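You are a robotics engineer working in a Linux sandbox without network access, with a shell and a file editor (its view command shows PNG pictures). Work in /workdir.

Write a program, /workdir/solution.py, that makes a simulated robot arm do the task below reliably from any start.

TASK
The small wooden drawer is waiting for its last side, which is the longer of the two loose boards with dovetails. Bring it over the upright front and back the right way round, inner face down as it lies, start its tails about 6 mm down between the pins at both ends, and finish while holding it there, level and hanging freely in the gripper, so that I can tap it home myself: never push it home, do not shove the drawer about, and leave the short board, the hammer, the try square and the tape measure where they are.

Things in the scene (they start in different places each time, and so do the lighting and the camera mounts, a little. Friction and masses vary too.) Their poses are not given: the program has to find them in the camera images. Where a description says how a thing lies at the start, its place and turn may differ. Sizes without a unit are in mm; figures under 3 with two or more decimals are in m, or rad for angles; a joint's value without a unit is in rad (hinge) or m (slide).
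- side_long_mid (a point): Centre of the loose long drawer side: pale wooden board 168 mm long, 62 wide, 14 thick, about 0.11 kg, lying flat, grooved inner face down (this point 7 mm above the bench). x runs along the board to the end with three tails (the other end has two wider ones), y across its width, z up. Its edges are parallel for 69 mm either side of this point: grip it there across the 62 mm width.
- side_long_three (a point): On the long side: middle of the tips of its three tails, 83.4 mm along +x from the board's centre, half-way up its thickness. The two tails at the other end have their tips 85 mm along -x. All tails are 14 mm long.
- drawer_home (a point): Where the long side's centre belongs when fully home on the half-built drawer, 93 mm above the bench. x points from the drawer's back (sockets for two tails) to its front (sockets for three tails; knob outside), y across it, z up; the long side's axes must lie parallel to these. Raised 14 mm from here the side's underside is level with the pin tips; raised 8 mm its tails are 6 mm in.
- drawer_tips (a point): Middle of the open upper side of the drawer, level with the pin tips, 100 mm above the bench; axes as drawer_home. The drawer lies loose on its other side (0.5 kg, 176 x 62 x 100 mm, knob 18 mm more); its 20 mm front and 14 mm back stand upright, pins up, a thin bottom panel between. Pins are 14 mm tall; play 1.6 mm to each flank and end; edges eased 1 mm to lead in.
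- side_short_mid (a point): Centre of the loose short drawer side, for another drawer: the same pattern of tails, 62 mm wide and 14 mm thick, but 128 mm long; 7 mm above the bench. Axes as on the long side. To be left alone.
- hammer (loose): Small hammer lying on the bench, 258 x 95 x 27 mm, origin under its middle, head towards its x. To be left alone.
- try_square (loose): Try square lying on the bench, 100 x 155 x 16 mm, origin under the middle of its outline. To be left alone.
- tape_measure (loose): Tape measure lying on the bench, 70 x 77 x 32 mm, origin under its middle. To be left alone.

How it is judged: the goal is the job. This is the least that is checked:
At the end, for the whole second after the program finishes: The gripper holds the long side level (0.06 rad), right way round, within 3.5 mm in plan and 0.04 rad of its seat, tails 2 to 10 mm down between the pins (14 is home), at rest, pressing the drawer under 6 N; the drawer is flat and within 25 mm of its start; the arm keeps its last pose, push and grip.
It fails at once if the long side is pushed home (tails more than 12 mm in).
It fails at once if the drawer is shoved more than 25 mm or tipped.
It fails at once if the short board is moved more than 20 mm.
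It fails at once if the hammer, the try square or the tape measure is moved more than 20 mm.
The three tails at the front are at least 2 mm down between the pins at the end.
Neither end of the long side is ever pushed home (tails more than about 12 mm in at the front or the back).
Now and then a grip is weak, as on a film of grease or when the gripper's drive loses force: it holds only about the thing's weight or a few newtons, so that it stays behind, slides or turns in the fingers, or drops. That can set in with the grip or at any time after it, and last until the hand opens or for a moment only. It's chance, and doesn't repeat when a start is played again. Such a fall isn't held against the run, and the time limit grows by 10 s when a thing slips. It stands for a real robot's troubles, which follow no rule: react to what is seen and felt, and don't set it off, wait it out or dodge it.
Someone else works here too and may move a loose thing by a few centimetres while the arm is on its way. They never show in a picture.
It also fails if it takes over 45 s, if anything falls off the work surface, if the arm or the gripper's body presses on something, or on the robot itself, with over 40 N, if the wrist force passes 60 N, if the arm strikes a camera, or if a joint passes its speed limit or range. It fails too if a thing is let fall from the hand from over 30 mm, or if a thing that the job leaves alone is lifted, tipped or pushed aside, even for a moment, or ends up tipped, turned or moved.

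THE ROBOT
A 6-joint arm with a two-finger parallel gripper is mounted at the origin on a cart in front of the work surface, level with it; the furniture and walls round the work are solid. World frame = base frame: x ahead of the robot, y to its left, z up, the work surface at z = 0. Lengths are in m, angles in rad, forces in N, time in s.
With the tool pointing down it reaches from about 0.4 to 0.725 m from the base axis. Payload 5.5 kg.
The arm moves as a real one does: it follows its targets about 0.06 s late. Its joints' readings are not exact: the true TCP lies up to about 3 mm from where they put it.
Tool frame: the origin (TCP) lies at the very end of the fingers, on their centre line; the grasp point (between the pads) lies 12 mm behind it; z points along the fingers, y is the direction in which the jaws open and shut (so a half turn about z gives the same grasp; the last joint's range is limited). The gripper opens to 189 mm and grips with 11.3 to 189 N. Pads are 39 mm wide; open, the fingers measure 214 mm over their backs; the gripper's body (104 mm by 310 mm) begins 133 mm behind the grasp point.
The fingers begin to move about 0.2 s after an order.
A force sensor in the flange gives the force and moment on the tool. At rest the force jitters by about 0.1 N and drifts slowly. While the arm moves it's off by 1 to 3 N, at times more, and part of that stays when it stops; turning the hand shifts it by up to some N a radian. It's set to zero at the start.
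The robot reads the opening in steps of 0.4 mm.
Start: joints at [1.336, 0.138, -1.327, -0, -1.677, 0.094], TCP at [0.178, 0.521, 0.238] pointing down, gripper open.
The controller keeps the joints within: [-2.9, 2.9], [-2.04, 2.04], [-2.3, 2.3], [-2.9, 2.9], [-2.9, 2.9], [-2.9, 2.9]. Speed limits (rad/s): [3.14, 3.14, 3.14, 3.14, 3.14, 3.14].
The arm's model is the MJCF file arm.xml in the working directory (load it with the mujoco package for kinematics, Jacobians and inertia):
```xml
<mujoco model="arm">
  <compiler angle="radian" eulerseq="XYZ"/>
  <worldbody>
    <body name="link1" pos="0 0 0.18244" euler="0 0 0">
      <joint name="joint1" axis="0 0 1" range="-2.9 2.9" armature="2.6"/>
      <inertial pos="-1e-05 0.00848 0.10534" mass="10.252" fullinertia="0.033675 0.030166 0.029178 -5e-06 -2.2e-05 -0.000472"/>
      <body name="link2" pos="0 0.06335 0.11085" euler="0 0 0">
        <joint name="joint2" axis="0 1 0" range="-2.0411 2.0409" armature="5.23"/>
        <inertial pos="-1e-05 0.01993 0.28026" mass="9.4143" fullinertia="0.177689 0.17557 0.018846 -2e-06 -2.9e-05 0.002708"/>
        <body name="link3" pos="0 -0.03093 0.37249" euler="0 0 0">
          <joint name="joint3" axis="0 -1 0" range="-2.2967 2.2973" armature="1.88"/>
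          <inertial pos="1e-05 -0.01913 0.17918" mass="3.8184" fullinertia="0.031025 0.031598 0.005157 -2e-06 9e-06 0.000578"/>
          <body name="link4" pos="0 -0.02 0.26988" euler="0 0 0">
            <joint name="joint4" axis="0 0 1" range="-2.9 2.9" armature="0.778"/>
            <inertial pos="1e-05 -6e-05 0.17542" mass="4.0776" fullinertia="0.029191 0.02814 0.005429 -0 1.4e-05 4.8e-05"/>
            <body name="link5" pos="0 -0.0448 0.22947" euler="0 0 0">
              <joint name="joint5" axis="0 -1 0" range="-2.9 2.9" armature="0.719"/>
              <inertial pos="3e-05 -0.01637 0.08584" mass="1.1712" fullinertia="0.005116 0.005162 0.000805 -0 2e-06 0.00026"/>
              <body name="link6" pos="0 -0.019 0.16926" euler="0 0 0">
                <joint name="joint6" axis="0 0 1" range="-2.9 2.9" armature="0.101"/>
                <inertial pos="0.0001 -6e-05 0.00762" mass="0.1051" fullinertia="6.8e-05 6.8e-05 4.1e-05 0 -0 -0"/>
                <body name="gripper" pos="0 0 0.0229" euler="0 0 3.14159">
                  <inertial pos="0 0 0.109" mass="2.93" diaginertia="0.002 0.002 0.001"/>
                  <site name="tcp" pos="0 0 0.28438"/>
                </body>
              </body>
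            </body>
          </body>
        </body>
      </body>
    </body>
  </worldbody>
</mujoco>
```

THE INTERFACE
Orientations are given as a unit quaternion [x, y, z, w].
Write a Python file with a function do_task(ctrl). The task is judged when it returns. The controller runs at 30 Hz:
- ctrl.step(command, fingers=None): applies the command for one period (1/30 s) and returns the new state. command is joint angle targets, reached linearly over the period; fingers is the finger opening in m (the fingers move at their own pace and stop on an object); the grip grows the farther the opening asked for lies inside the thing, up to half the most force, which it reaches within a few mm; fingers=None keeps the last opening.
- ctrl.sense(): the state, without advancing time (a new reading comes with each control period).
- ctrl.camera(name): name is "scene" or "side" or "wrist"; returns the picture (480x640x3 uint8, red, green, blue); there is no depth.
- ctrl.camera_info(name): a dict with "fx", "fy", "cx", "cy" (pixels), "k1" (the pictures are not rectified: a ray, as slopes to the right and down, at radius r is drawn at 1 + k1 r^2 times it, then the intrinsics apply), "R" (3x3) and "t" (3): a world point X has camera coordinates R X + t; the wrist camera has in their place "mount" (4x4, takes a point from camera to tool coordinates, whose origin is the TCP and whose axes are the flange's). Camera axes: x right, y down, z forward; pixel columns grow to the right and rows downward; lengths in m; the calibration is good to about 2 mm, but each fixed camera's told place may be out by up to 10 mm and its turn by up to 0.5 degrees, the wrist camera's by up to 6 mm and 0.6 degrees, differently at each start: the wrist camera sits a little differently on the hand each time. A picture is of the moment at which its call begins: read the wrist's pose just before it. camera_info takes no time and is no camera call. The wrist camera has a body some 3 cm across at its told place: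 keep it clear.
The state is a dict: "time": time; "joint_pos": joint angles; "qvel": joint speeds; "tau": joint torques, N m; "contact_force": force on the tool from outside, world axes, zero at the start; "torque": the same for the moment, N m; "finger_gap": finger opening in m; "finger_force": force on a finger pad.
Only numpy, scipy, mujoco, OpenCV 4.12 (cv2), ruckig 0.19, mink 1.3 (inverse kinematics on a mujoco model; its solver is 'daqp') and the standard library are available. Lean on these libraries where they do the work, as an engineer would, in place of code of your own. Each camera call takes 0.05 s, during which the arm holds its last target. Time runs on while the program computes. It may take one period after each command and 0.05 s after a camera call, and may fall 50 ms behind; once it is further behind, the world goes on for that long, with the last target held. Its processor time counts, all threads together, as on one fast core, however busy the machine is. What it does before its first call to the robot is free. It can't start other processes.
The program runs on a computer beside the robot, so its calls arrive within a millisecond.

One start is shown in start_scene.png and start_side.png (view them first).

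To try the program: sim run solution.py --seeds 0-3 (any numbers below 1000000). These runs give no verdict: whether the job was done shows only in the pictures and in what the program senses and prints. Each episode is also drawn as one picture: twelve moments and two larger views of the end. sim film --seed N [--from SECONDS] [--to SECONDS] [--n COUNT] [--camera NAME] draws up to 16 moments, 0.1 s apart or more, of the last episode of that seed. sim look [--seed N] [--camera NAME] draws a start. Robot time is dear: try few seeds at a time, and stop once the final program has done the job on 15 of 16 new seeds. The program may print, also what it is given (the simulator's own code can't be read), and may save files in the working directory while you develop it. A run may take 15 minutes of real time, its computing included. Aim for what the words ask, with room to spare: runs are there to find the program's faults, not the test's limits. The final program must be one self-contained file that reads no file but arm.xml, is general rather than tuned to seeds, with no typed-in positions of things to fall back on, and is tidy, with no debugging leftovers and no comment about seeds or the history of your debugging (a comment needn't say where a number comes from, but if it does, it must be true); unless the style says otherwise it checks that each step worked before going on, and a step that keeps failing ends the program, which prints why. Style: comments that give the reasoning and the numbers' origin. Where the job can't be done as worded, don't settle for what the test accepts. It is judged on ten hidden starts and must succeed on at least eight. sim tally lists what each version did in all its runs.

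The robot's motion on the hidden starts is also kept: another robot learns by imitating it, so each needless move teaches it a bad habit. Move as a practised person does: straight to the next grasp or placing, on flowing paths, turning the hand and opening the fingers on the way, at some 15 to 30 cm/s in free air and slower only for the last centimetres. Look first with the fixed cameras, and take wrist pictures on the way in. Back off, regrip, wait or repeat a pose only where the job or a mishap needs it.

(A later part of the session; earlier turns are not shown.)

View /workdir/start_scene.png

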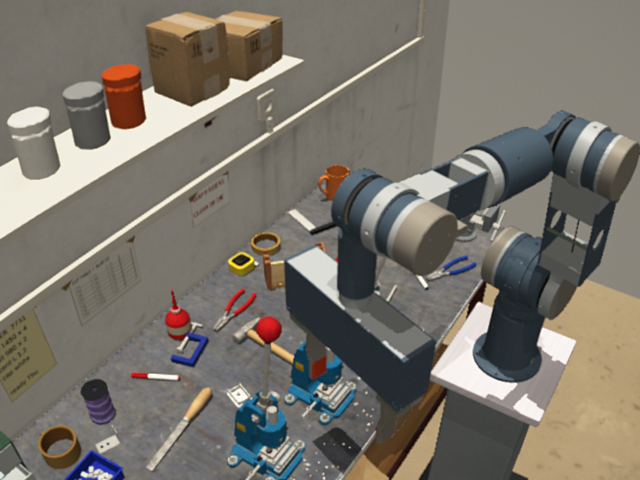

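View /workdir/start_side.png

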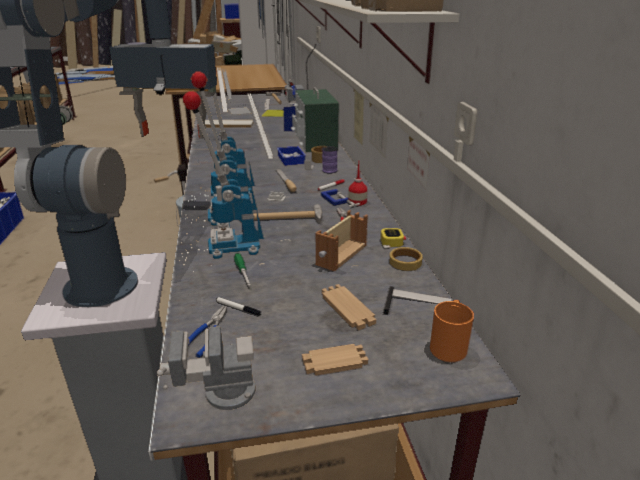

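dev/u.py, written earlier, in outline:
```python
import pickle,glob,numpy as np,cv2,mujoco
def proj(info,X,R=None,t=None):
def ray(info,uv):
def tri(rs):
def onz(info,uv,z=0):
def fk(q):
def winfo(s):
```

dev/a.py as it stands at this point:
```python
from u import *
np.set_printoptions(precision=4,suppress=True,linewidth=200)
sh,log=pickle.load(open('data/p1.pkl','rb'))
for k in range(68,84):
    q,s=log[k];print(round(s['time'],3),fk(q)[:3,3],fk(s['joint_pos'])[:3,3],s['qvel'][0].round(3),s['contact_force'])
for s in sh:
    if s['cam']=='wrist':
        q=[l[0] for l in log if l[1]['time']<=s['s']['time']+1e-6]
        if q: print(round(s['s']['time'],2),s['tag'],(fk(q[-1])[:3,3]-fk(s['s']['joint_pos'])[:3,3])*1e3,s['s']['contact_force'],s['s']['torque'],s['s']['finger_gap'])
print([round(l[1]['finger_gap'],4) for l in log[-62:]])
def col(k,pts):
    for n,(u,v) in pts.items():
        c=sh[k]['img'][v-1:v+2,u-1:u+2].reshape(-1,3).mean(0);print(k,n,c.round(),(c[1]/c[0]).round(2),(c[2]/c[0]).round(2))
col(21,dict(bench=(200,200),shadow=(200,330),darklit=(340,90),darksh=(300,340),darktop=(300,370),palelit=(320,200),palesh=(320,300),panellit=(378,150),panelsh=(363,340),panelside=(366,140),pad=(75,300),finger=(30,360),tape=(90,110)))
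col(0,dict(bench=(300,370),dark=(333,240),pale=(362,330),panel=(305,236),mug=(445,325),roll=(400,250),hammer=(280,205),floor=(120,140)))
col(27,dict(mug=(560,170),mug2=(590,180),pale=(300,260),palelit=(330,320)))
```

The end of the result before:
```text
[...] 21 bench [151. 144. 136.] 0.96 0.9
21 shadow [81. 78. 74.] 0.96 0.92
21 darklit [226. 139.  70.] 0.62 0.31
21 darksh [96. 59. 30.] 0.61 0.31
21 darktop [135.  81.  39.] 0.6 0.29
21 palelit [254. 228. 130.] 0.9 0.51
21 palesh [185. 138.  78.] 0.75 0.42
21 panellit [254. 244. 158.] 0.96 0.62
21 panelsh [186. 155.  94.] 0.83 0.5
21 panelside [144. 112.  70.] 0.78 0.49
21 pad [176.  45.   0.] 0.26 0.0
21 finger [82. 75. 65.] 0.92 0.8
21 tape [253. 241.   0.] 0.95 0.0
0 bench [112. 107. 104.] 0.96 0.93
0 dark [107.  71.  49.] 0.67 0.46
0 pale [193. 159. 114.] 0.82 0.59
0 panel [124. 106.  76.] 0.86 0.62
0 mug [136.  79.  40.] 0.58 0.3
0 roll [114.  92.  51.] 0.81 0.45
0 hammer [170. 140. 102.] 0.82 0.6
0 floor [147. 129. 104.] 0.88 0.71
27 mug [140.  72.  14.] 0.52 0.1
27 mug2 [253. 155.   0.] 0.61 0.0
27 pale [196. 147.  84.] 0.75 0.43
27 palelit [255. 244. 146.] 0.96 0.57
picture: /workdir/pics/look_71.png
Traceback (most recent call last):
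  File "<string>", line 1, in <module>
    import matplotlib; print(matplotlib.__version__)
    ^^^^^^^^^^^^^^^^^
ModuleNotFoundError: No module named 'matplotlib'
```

```bash
cd /workdir; cat > dev/calib_looks.py <<'E'
from u import *
D=pickle.load(open(sorted(glob.glob('data/start*'))[0],'rb'));ref,S=D['side']
sift=cv2.SIFT_create(contrastThreshold=.01)
g=lambda i:cv2.cvtColor(i,cv2.COLOR_RGB2GRAY)
xs,ys=np.meshgrid(np.arange(0.15,.92,0.002),np.arange(0.6,-0.62,-0.002));G=np.stack([xs,ys,0*xs],-1)
k0,d0=sift.detectAndCompute(g(ref),None)
K=np.array([[S['fx'],0,S['cx']],[0,S['fy'],S['cy']],[0,0,1]]);dist=np.array([S['k1'],0,0,0])
X0=np.array([onz(S,k.pt,0.003) for k in k0]);ok=(X0[:,0]>.18)&(X0[:,0]<.88)&(X0[:,1]>-.6)&(X0[:,1]<.9)
X0=X0[ok];d0=d0[ok];out=[]
for l in open('looks.txt'):
    im=cv2.imread(l.split()[-1])[...,::-1].copy();k,d=sift.detectAndCompute(g(im),None)
    m=[a for a,b in cv2.BFMatcher().knnMatch(d0,d,2) if a.distance<.8*b.distance]
    r,rv,t,inl=cv2.solvePnPRansac(X0[[a.queryIdx for a in m]],np.array([k[a.trainIdx].pt for a in m]),K,dist,cv2.Rodrigues(S['R'])[0],S['t'].reshape(3,1).copy(),True,500,1.5)
    i=dict(S,R=cv2.Rodrigues(rv)[0],t=t.ravel());out.append((im,i));print(len(inl),(-i['R'].T@i['t']).round(2),end='; ')
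pickle.dump(out,open('data/looks.pkl','wb'))
T=[]
for im,i in out:
    xs,ys=np.meshgrid(np.arange(0.3,.9,0.003),np.arange(0.4,-0.62,-0.003));uv=proj(i,np.stack([xs,ys,0*xs],-1)).astype('f4')
    T.append(cv2.remap(im,uv[...,0],uv[...,1],1))
cv2.imwrite('m.png',np.vstack([np.hstack(T[k:k+10]) for k in range(0,60,10)])[...,::-1])
E
python dev/calib_looks.py
```

View /workdir/m.png

```text
184 [ 0.37 -1.19  0.71]; 237 [ 0.4  -1.2   0.72]; 179 [ 0.4  -1.21  0.73]; 192 [ 0.39 -1.19  0.71]; 291 [ 0.39 -1.18  0.72]; 188 [ 0.39 -1.21  0.72]; 140 [ 0.39 -1.19  0.71]; 306 [ 0.38 -1.18  0.73]; 281 [ 0.37 -1.19  0.74]; 206 [ 0.4  -1.19  0.71]; 156 [ 0.38 -1.2   0.71]; 127 [ 0.38 -1.19  0.72]; 183 [ 0.39 -1.21  0.71]; 234 [ 0.37 -1.19  0.74]; 280 [ 0.39 -1.19  0.73]; 213 [ 0.37 -1.18  0.73]; 289 [ 0.39 -1.21  0.71]; 84 [ 0.4  -1.21  0.72]; 245 [ 0.37 -1.17  0.71]; 258 [ 0.38 -1.19  0.73]; 228 [ 0.37 -1.2   0.72]; 227 [ 0.39 -1.18  0.72]; 178 [ 0.39 -1.17  0.71]; 128 [ 0.38 -1.2   0.72]; 269 [ 0.4  -1.18  0.71]; 225 [ 0.38 -1.2   0.72]; 215 [ 0.37 -1.2   0.71]; 274 [ 0.39 -1.2   0.72]; 168 [ 0.39 -1.2   0.74]; 358 [ 0.39 -1.18  0.74]; 198 [ 0.39 -1.2   0.71]; 249 [ 0.36 -1.18  0.72]; 162 [ 0.39 -1.17  0.72]; 178 [ 0.37 -1.21  0.73]; 223 [ 0.36 -1.18  0.72]; 156 [ 0.37 -1.21  0.71]; 270 [ 0.38 -1.2   0.73]; 193 [ 0.38 -1.2   0.71]; 238 [ 0.37 -1.2   0.72]; 192 [ 0.38 -1.2   0.73]; 154 [ 0.37 -1.2   0.74]; 148 [ 0.4  -1.18  0.73]; 204 [ 0.38 -1.17  0.72]; 240 [ 0.38 -1.19  0.72]; 351 [ 0.38 -1.17  0.73]; 246 [ 0.38 -1.19  0.71]; 161 [ 0.39 -1.21  0.72]; 305 [ 0.37 -1.18  0.73]; 248 [ 0.38 -1.19  0.75]; 297 [ 0.37 -1.21  0.73]; 253 [ 0.37 -1.18  0.73]; 112 [ 0.37 -1.18  0.72]; 302 [ 0.38 -1.19  0.72]; 287 [ 0.37 -1.19  0.73]; 119 [ 0.37 -1.18  0.72]; 215 [ 0.39 -1.18  0.73]; 73 [ 0.4  -1.17  0.7 ]; 237 [ 0.39 -1.19  0.72]; 338 [ 0.38 -1.18  0.71]; 249 [ 0.38 -1.2   0.72];
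```

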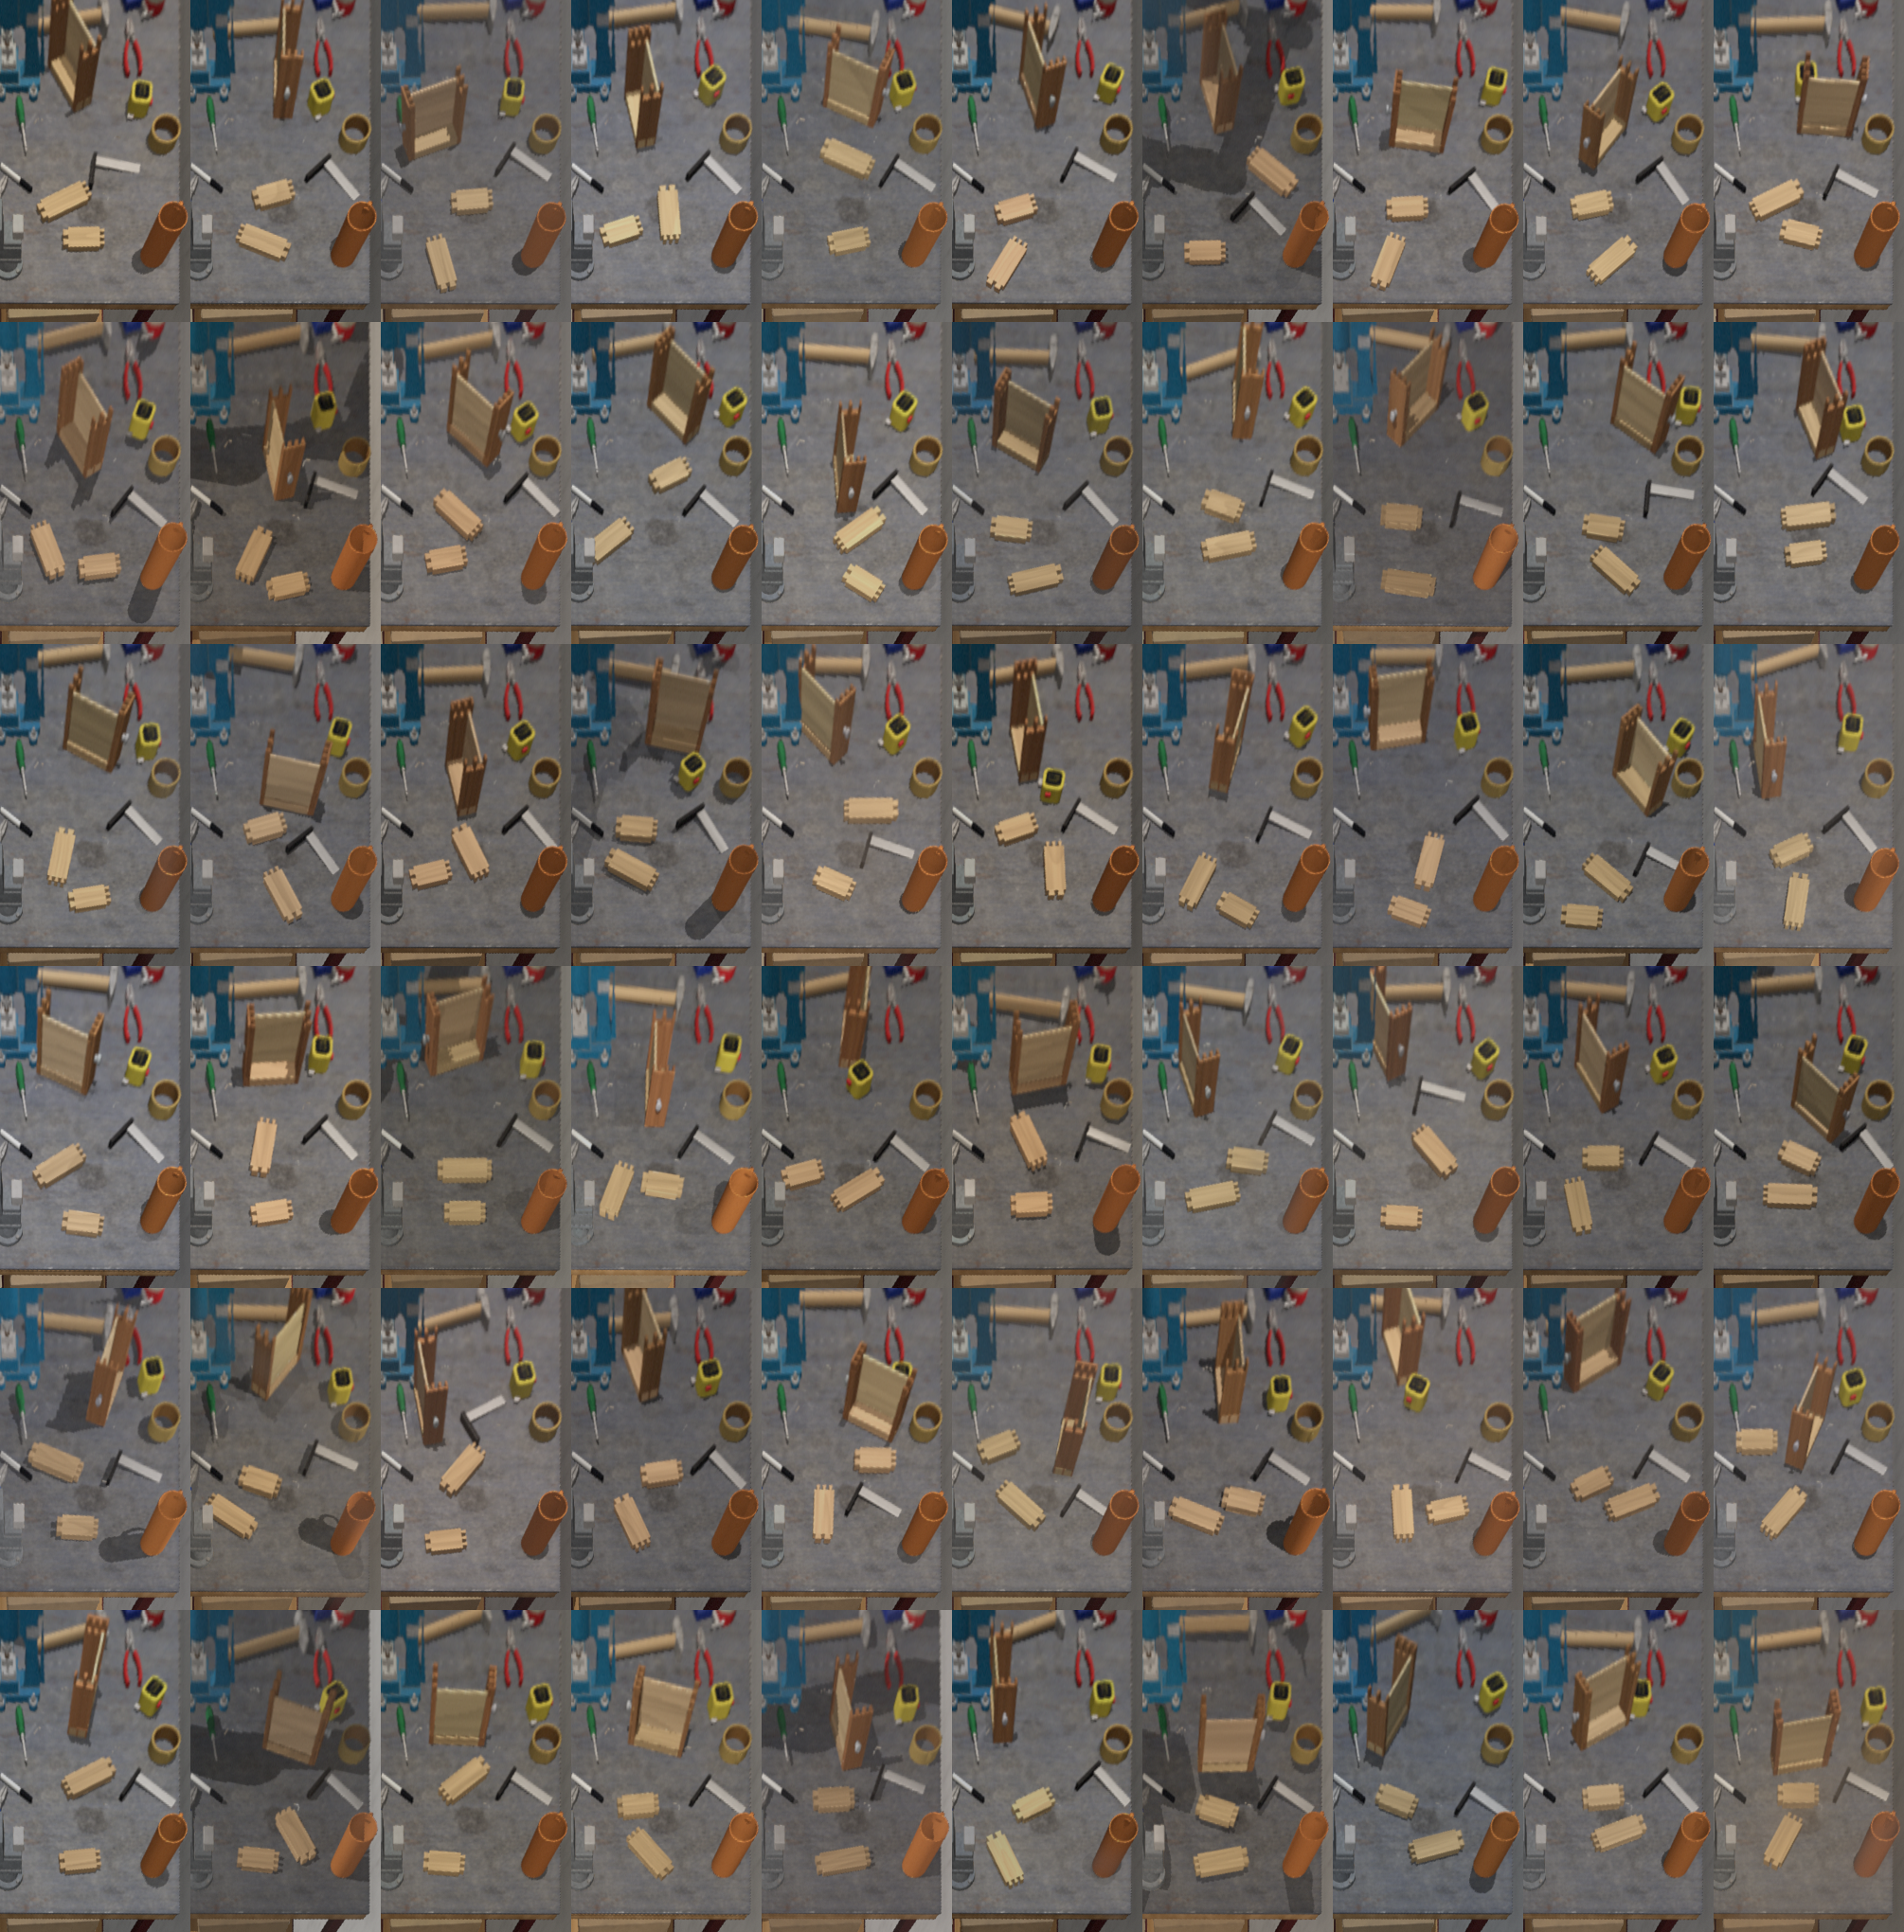

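```bash
cd /workdir; cat > dev/a.py <<'E'
from u import *
D=[pickle.load(open(f,'rb')) for f in sorted(glob.glob('data/start*'))]
sh,log=pickle.load(open('data/p1.pkl','rb'))
def axes(s):
    im=s['img'].copy();fk(s['s']['joint_pos'])
    import u
    for b in (4,5,6,7):
        p=proj(s['info'],u._d.xpos[b]);cv2.circle(im,tuple(np.round(p).astype(int)),2,(255,0,255),-1);print(b,u._d.xpos[b],p,(s['info']['R']@u._d.xpos[b]+s['info']['t'])[2])
    return im
cv2.imwrite('m.png',np.vstack([np.hstack([crop(D[1]['side'][0],330,0,150,100,6),crop(D[1]['scene'][0],200,20,150,100,6)]),np.hstack([crop(axes(sh[1]),330,150,180,150,5),crop(axes(sh[25]),320,0,180,150,5)]),np.hstack([crop(axes(sh[24]),250,0,225,200,4),crop(axes(sh[11]),290,0,225,200,4)])]))
E
python dev/a.py
```

View /workdir/m.png

```text
4 [0.0624073  0.31372596 0.6905226 ] [501.09506742 167.33940718] 1.0571893399175498
5 [0.15915406 0.52520994 0.71456653] [390.17713967 197.3050823 ] 0.9441922690013237
6 [0.17757855 0.52063686 0.54530469] [376.38200323 278.77847408] 1.0589512905283773
7 [0.17757145 0.52061716 0.5224047 ] [375.84815409 289.19749603] 1.0730029799028173
4 [ 0.38486601 -0.1510371   0.65828108] [440.18398513  57.18383841] 1.5236201528901865
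5 [ 0.57756928 -0.28214759  0.67669329] [395.32614738  20.69605518] 1.682205543903048
6 [ 0.57000168 -0.29990316  0.50746735] [398.04625425  77.11835049] 1.7944591530877616
7 [ 0.5699887  -0.29994191  0.48456739] [397.66904469  84.56373753] 1.8085208949335059
4 [ 0.38486329 -0.15097575  0.65830007] [217.77387519  -6.24723213] 0.9128407162991324
5 [ 0.57758358 -0.2820602   0.67671969] [336.25810954 -15.94365912] 0.8238625326852599
6 [ 0.57002424 -0.2998189   0.50749371] [334.35596696  89.73603523] 0.8933484532263705
7 [ 0.57001206 -0.29985793  0.48459374] [334.3927963  102.57679205] 0.904917305776201
4 [0.22698137 0.04050033 0.8228615 ] [479.02182472  26.41346913] 1.2278484439958532
5 [0.41756282 0.01885934 0.95655481] [401.11335294 -56.25473819] 1.242377538002822
6 [4.19849414e-01 9.84802528e-06 7.87293427e-01] [400.95358816  19.5757928 ] 1.3596262621620543
7 [4.19844077e-01 1.08745385e-05 7.64393427e-01] [400.47768433  29.58780387] 1.3736649972433144
```

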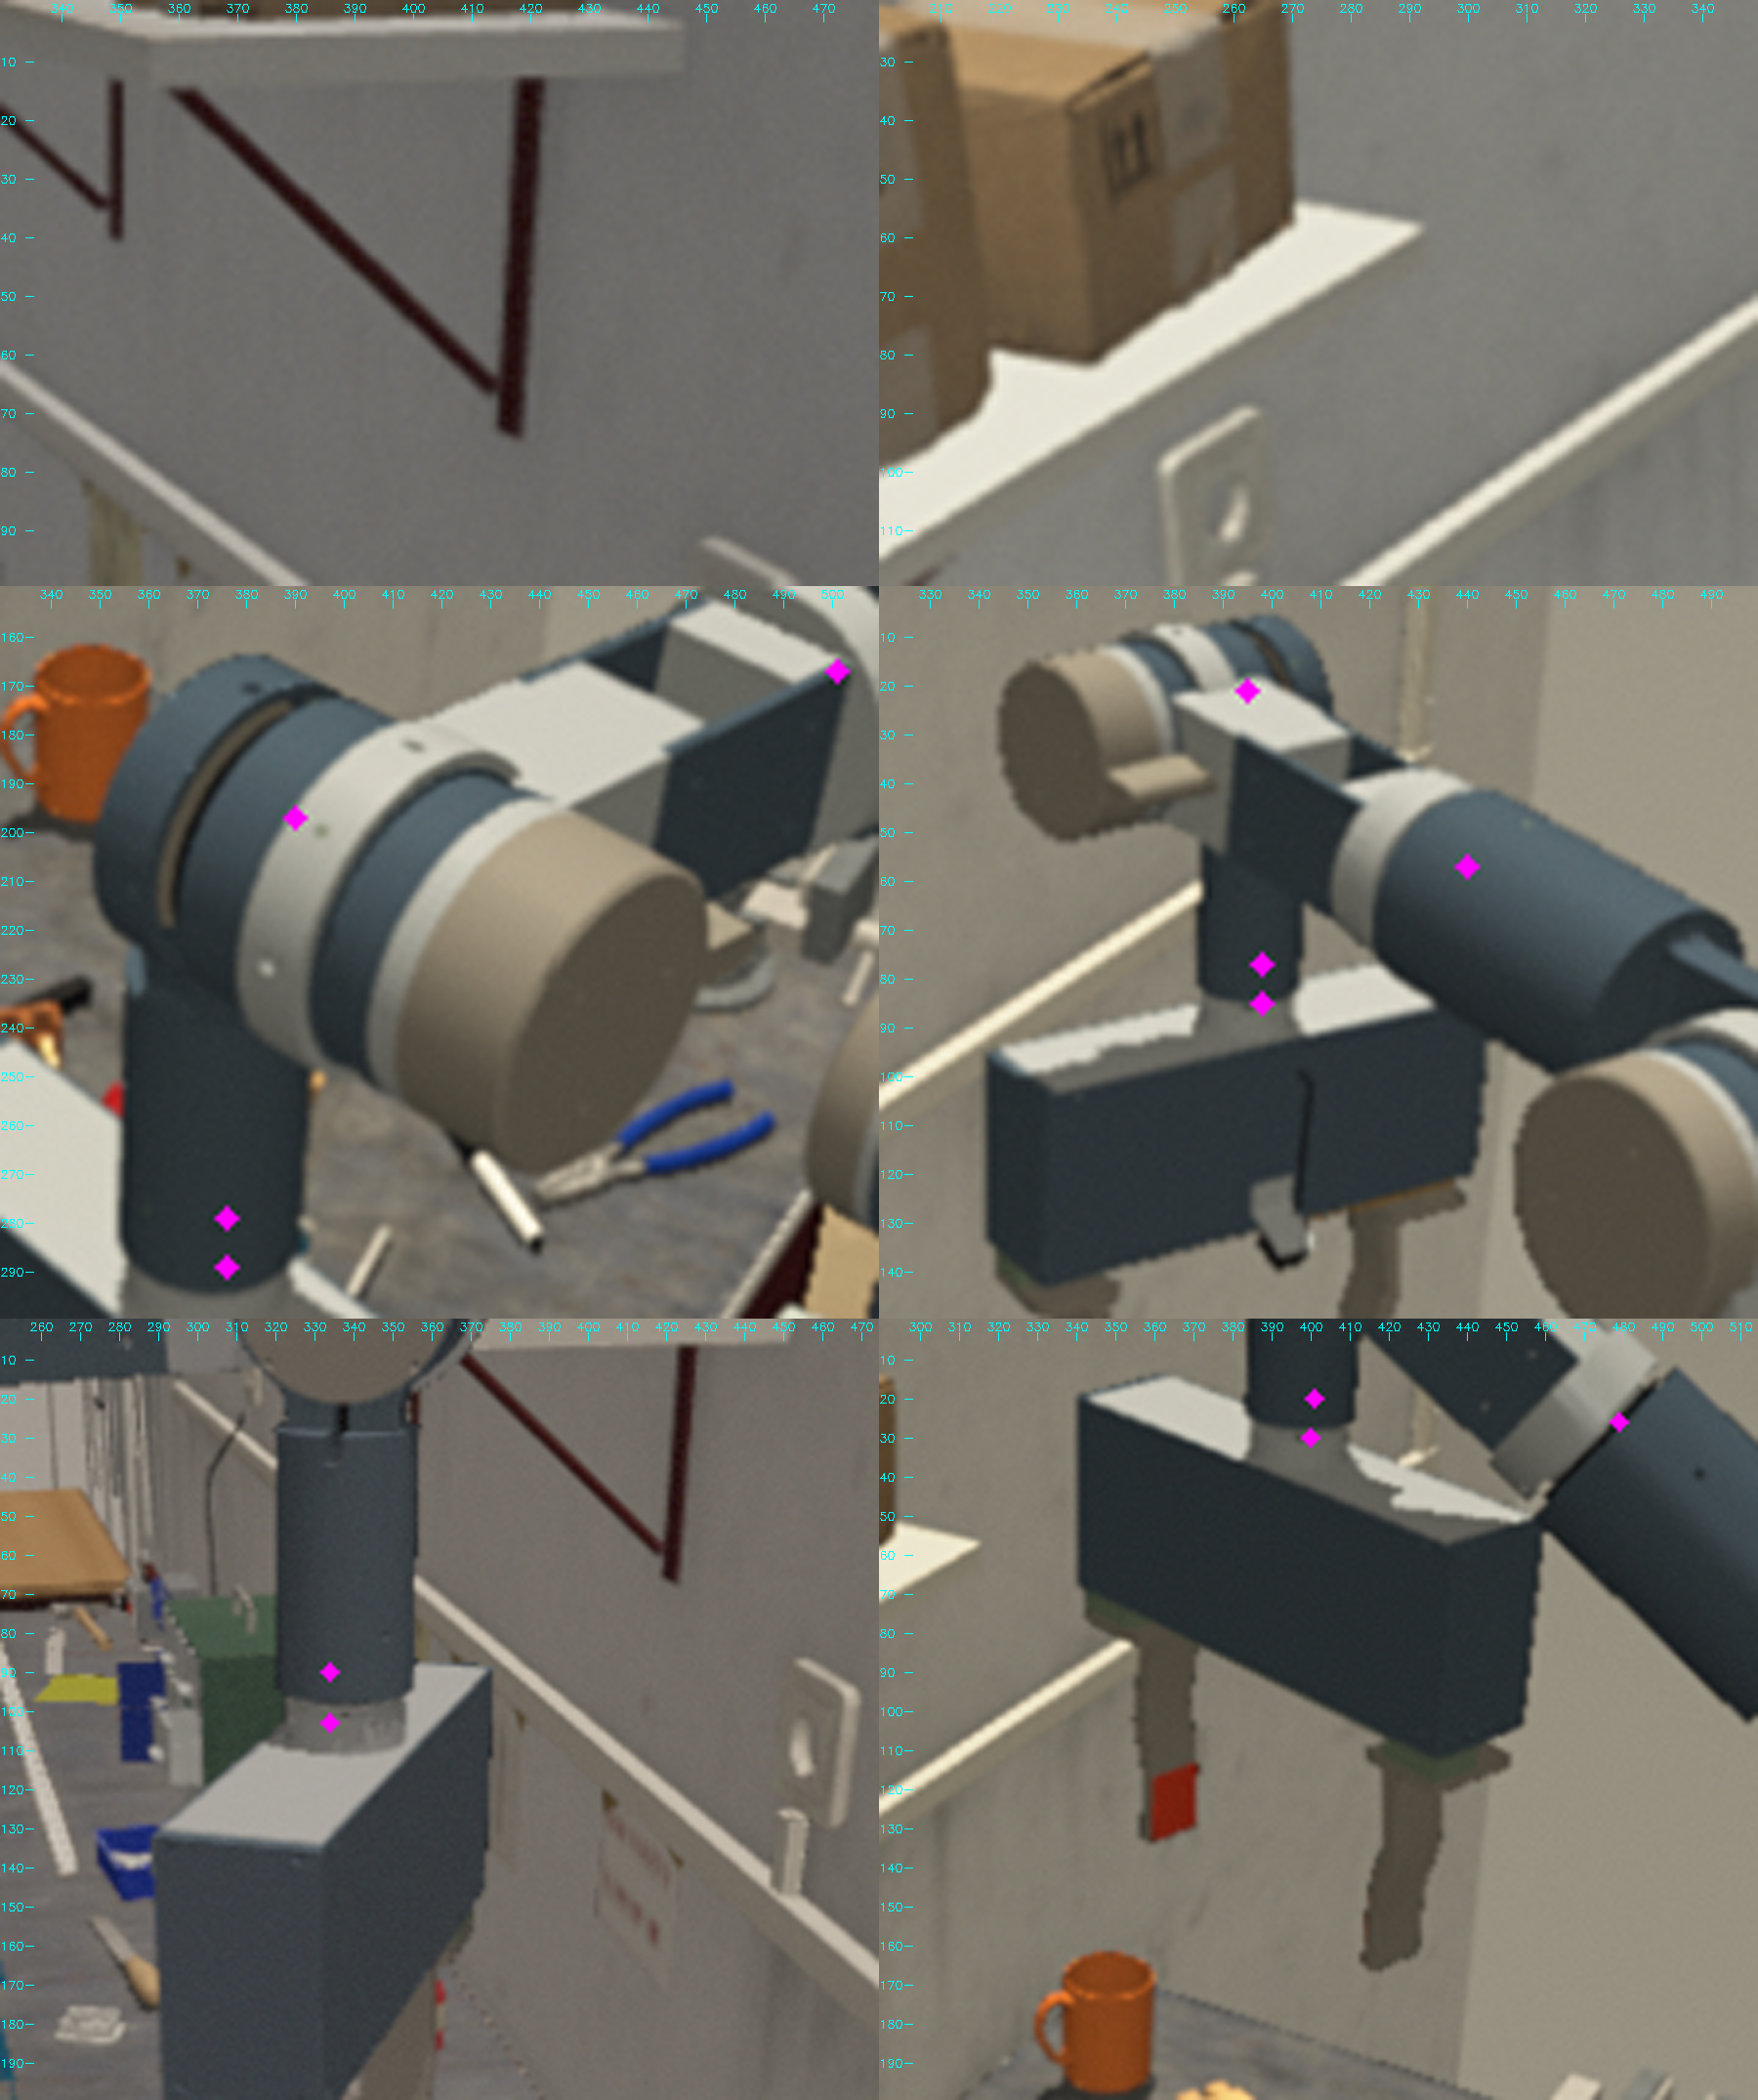

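```bash
cd /workdir; cat > dev/a.py <<'E'
from u import *
np.set_printoptions(precision=3,suppress=True)
D=[pickle.load(open(f,'rb')) for f in sorted(glob.glob('data/start*'))]
sh,log=pickle.load(open('data/p1.pkl','rb'))
S,C=D[1]['side'][1],D[1]['scene'][1]
X=tri([ray(S,(355.5,6.3)),ray(C,(292,58.3))]);print(X,proj(S,X),proj(C,X))
def onp(i,uv,k,val):
    o,v=ray(i,uv);return o+v*(val-o[k])/v[k]
print('bottom',onp(S,(355.5,15),1,X[1]),'wall',onp(S,(446,4),1,X[1]))
b=onp(S,(417,73),0,.87);print('bracket',b,onp(S,(360,15),1,b[1]),onp(S,(413,66),1,b[1]))
def T(*obs):
    X=tri([ray(winfo(sh[k]),np.array(uv)) for k,uv in obs]);print(X,[(proj(winfo(sh[k]),X)-uv).round(1) for k,uv in obs])
f=lambda k,x,y:(k,(np.array([x%480,y%360]))/.75)
print('knobs');T(f(3,1827,277),f(6,1267,564),f(7,1645,470));T(f(8,174,977),f(11,1751,881.5),f(10,1099.5,785.5))
print('lever root');T(f(8,238,893),f(9,590,790),f(12,95,1141))
print('mug');T(f(24,333,943),f(25,738,845));print(onz(sh[24]['info'],f(24,333,968)[1]))
def box(img,info,gap,k,x0,y0):
    Mi=np.linalg.inv(info['mount']);i=dict(info,R=Mi[:3,:3],t=Mi[:3,3])
    for s in(-1,1):
        P=np.array([[x,s*gap/2,z] for x,z in[(.0195,0),(-.0195,0),(-.0195,-.04),(.0195,-.04)]])
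        cv2.polylines(img,[((proj(i,P)-[x0,y0]+.5)*k).astype(int)],True,(0,255,0),1)
    return img
o=[]
for im,info,g in[(*D[0]['wrist'],.1884),(*D[1]['wrist'],.1884),(sh[30]['img'],sh[30]['info'],.062)]:
    o.append(box(crop(im,0,250,640,230,3),info,g,3,0,250))
cv2.imwrite('m.png',np.vstack(o))
E
python dev/a.py
```

View /workdir/m.png

```text
[ 0.667 -0.06   0.632] [354.581   8.035] [291.358  56.881]
bottom [ 0.669 -0.06   0.618] wall [ 0.874 -0.06   0.634]
bracket [0.87  0.078 0.461] [0.717 0.078 0.606] [0.858 0.078 0.48 ]
knobs
[0.282 0.373 0.444] [array([-1.7,  1.9]), array([ 0.1, -0.3]), array([ 1.7, -1.9])]
[0.276 0.16  0.422] [array([ 11.1, -11.3]), array([ 1.8, -1.5]), array([-2.5, -0.3])]
lever root
[0.322 0.156 0.211] [array([-3.9,  4.5]), array([ 9.6, -7. ]), array([-6.2,  2.5])]
mug
[ 0.794 -0.388  0.087] [array([ 3.2, -2.5]), array([1.8, 1.7])]
[ 0.791 -0.401  0.   ]
```

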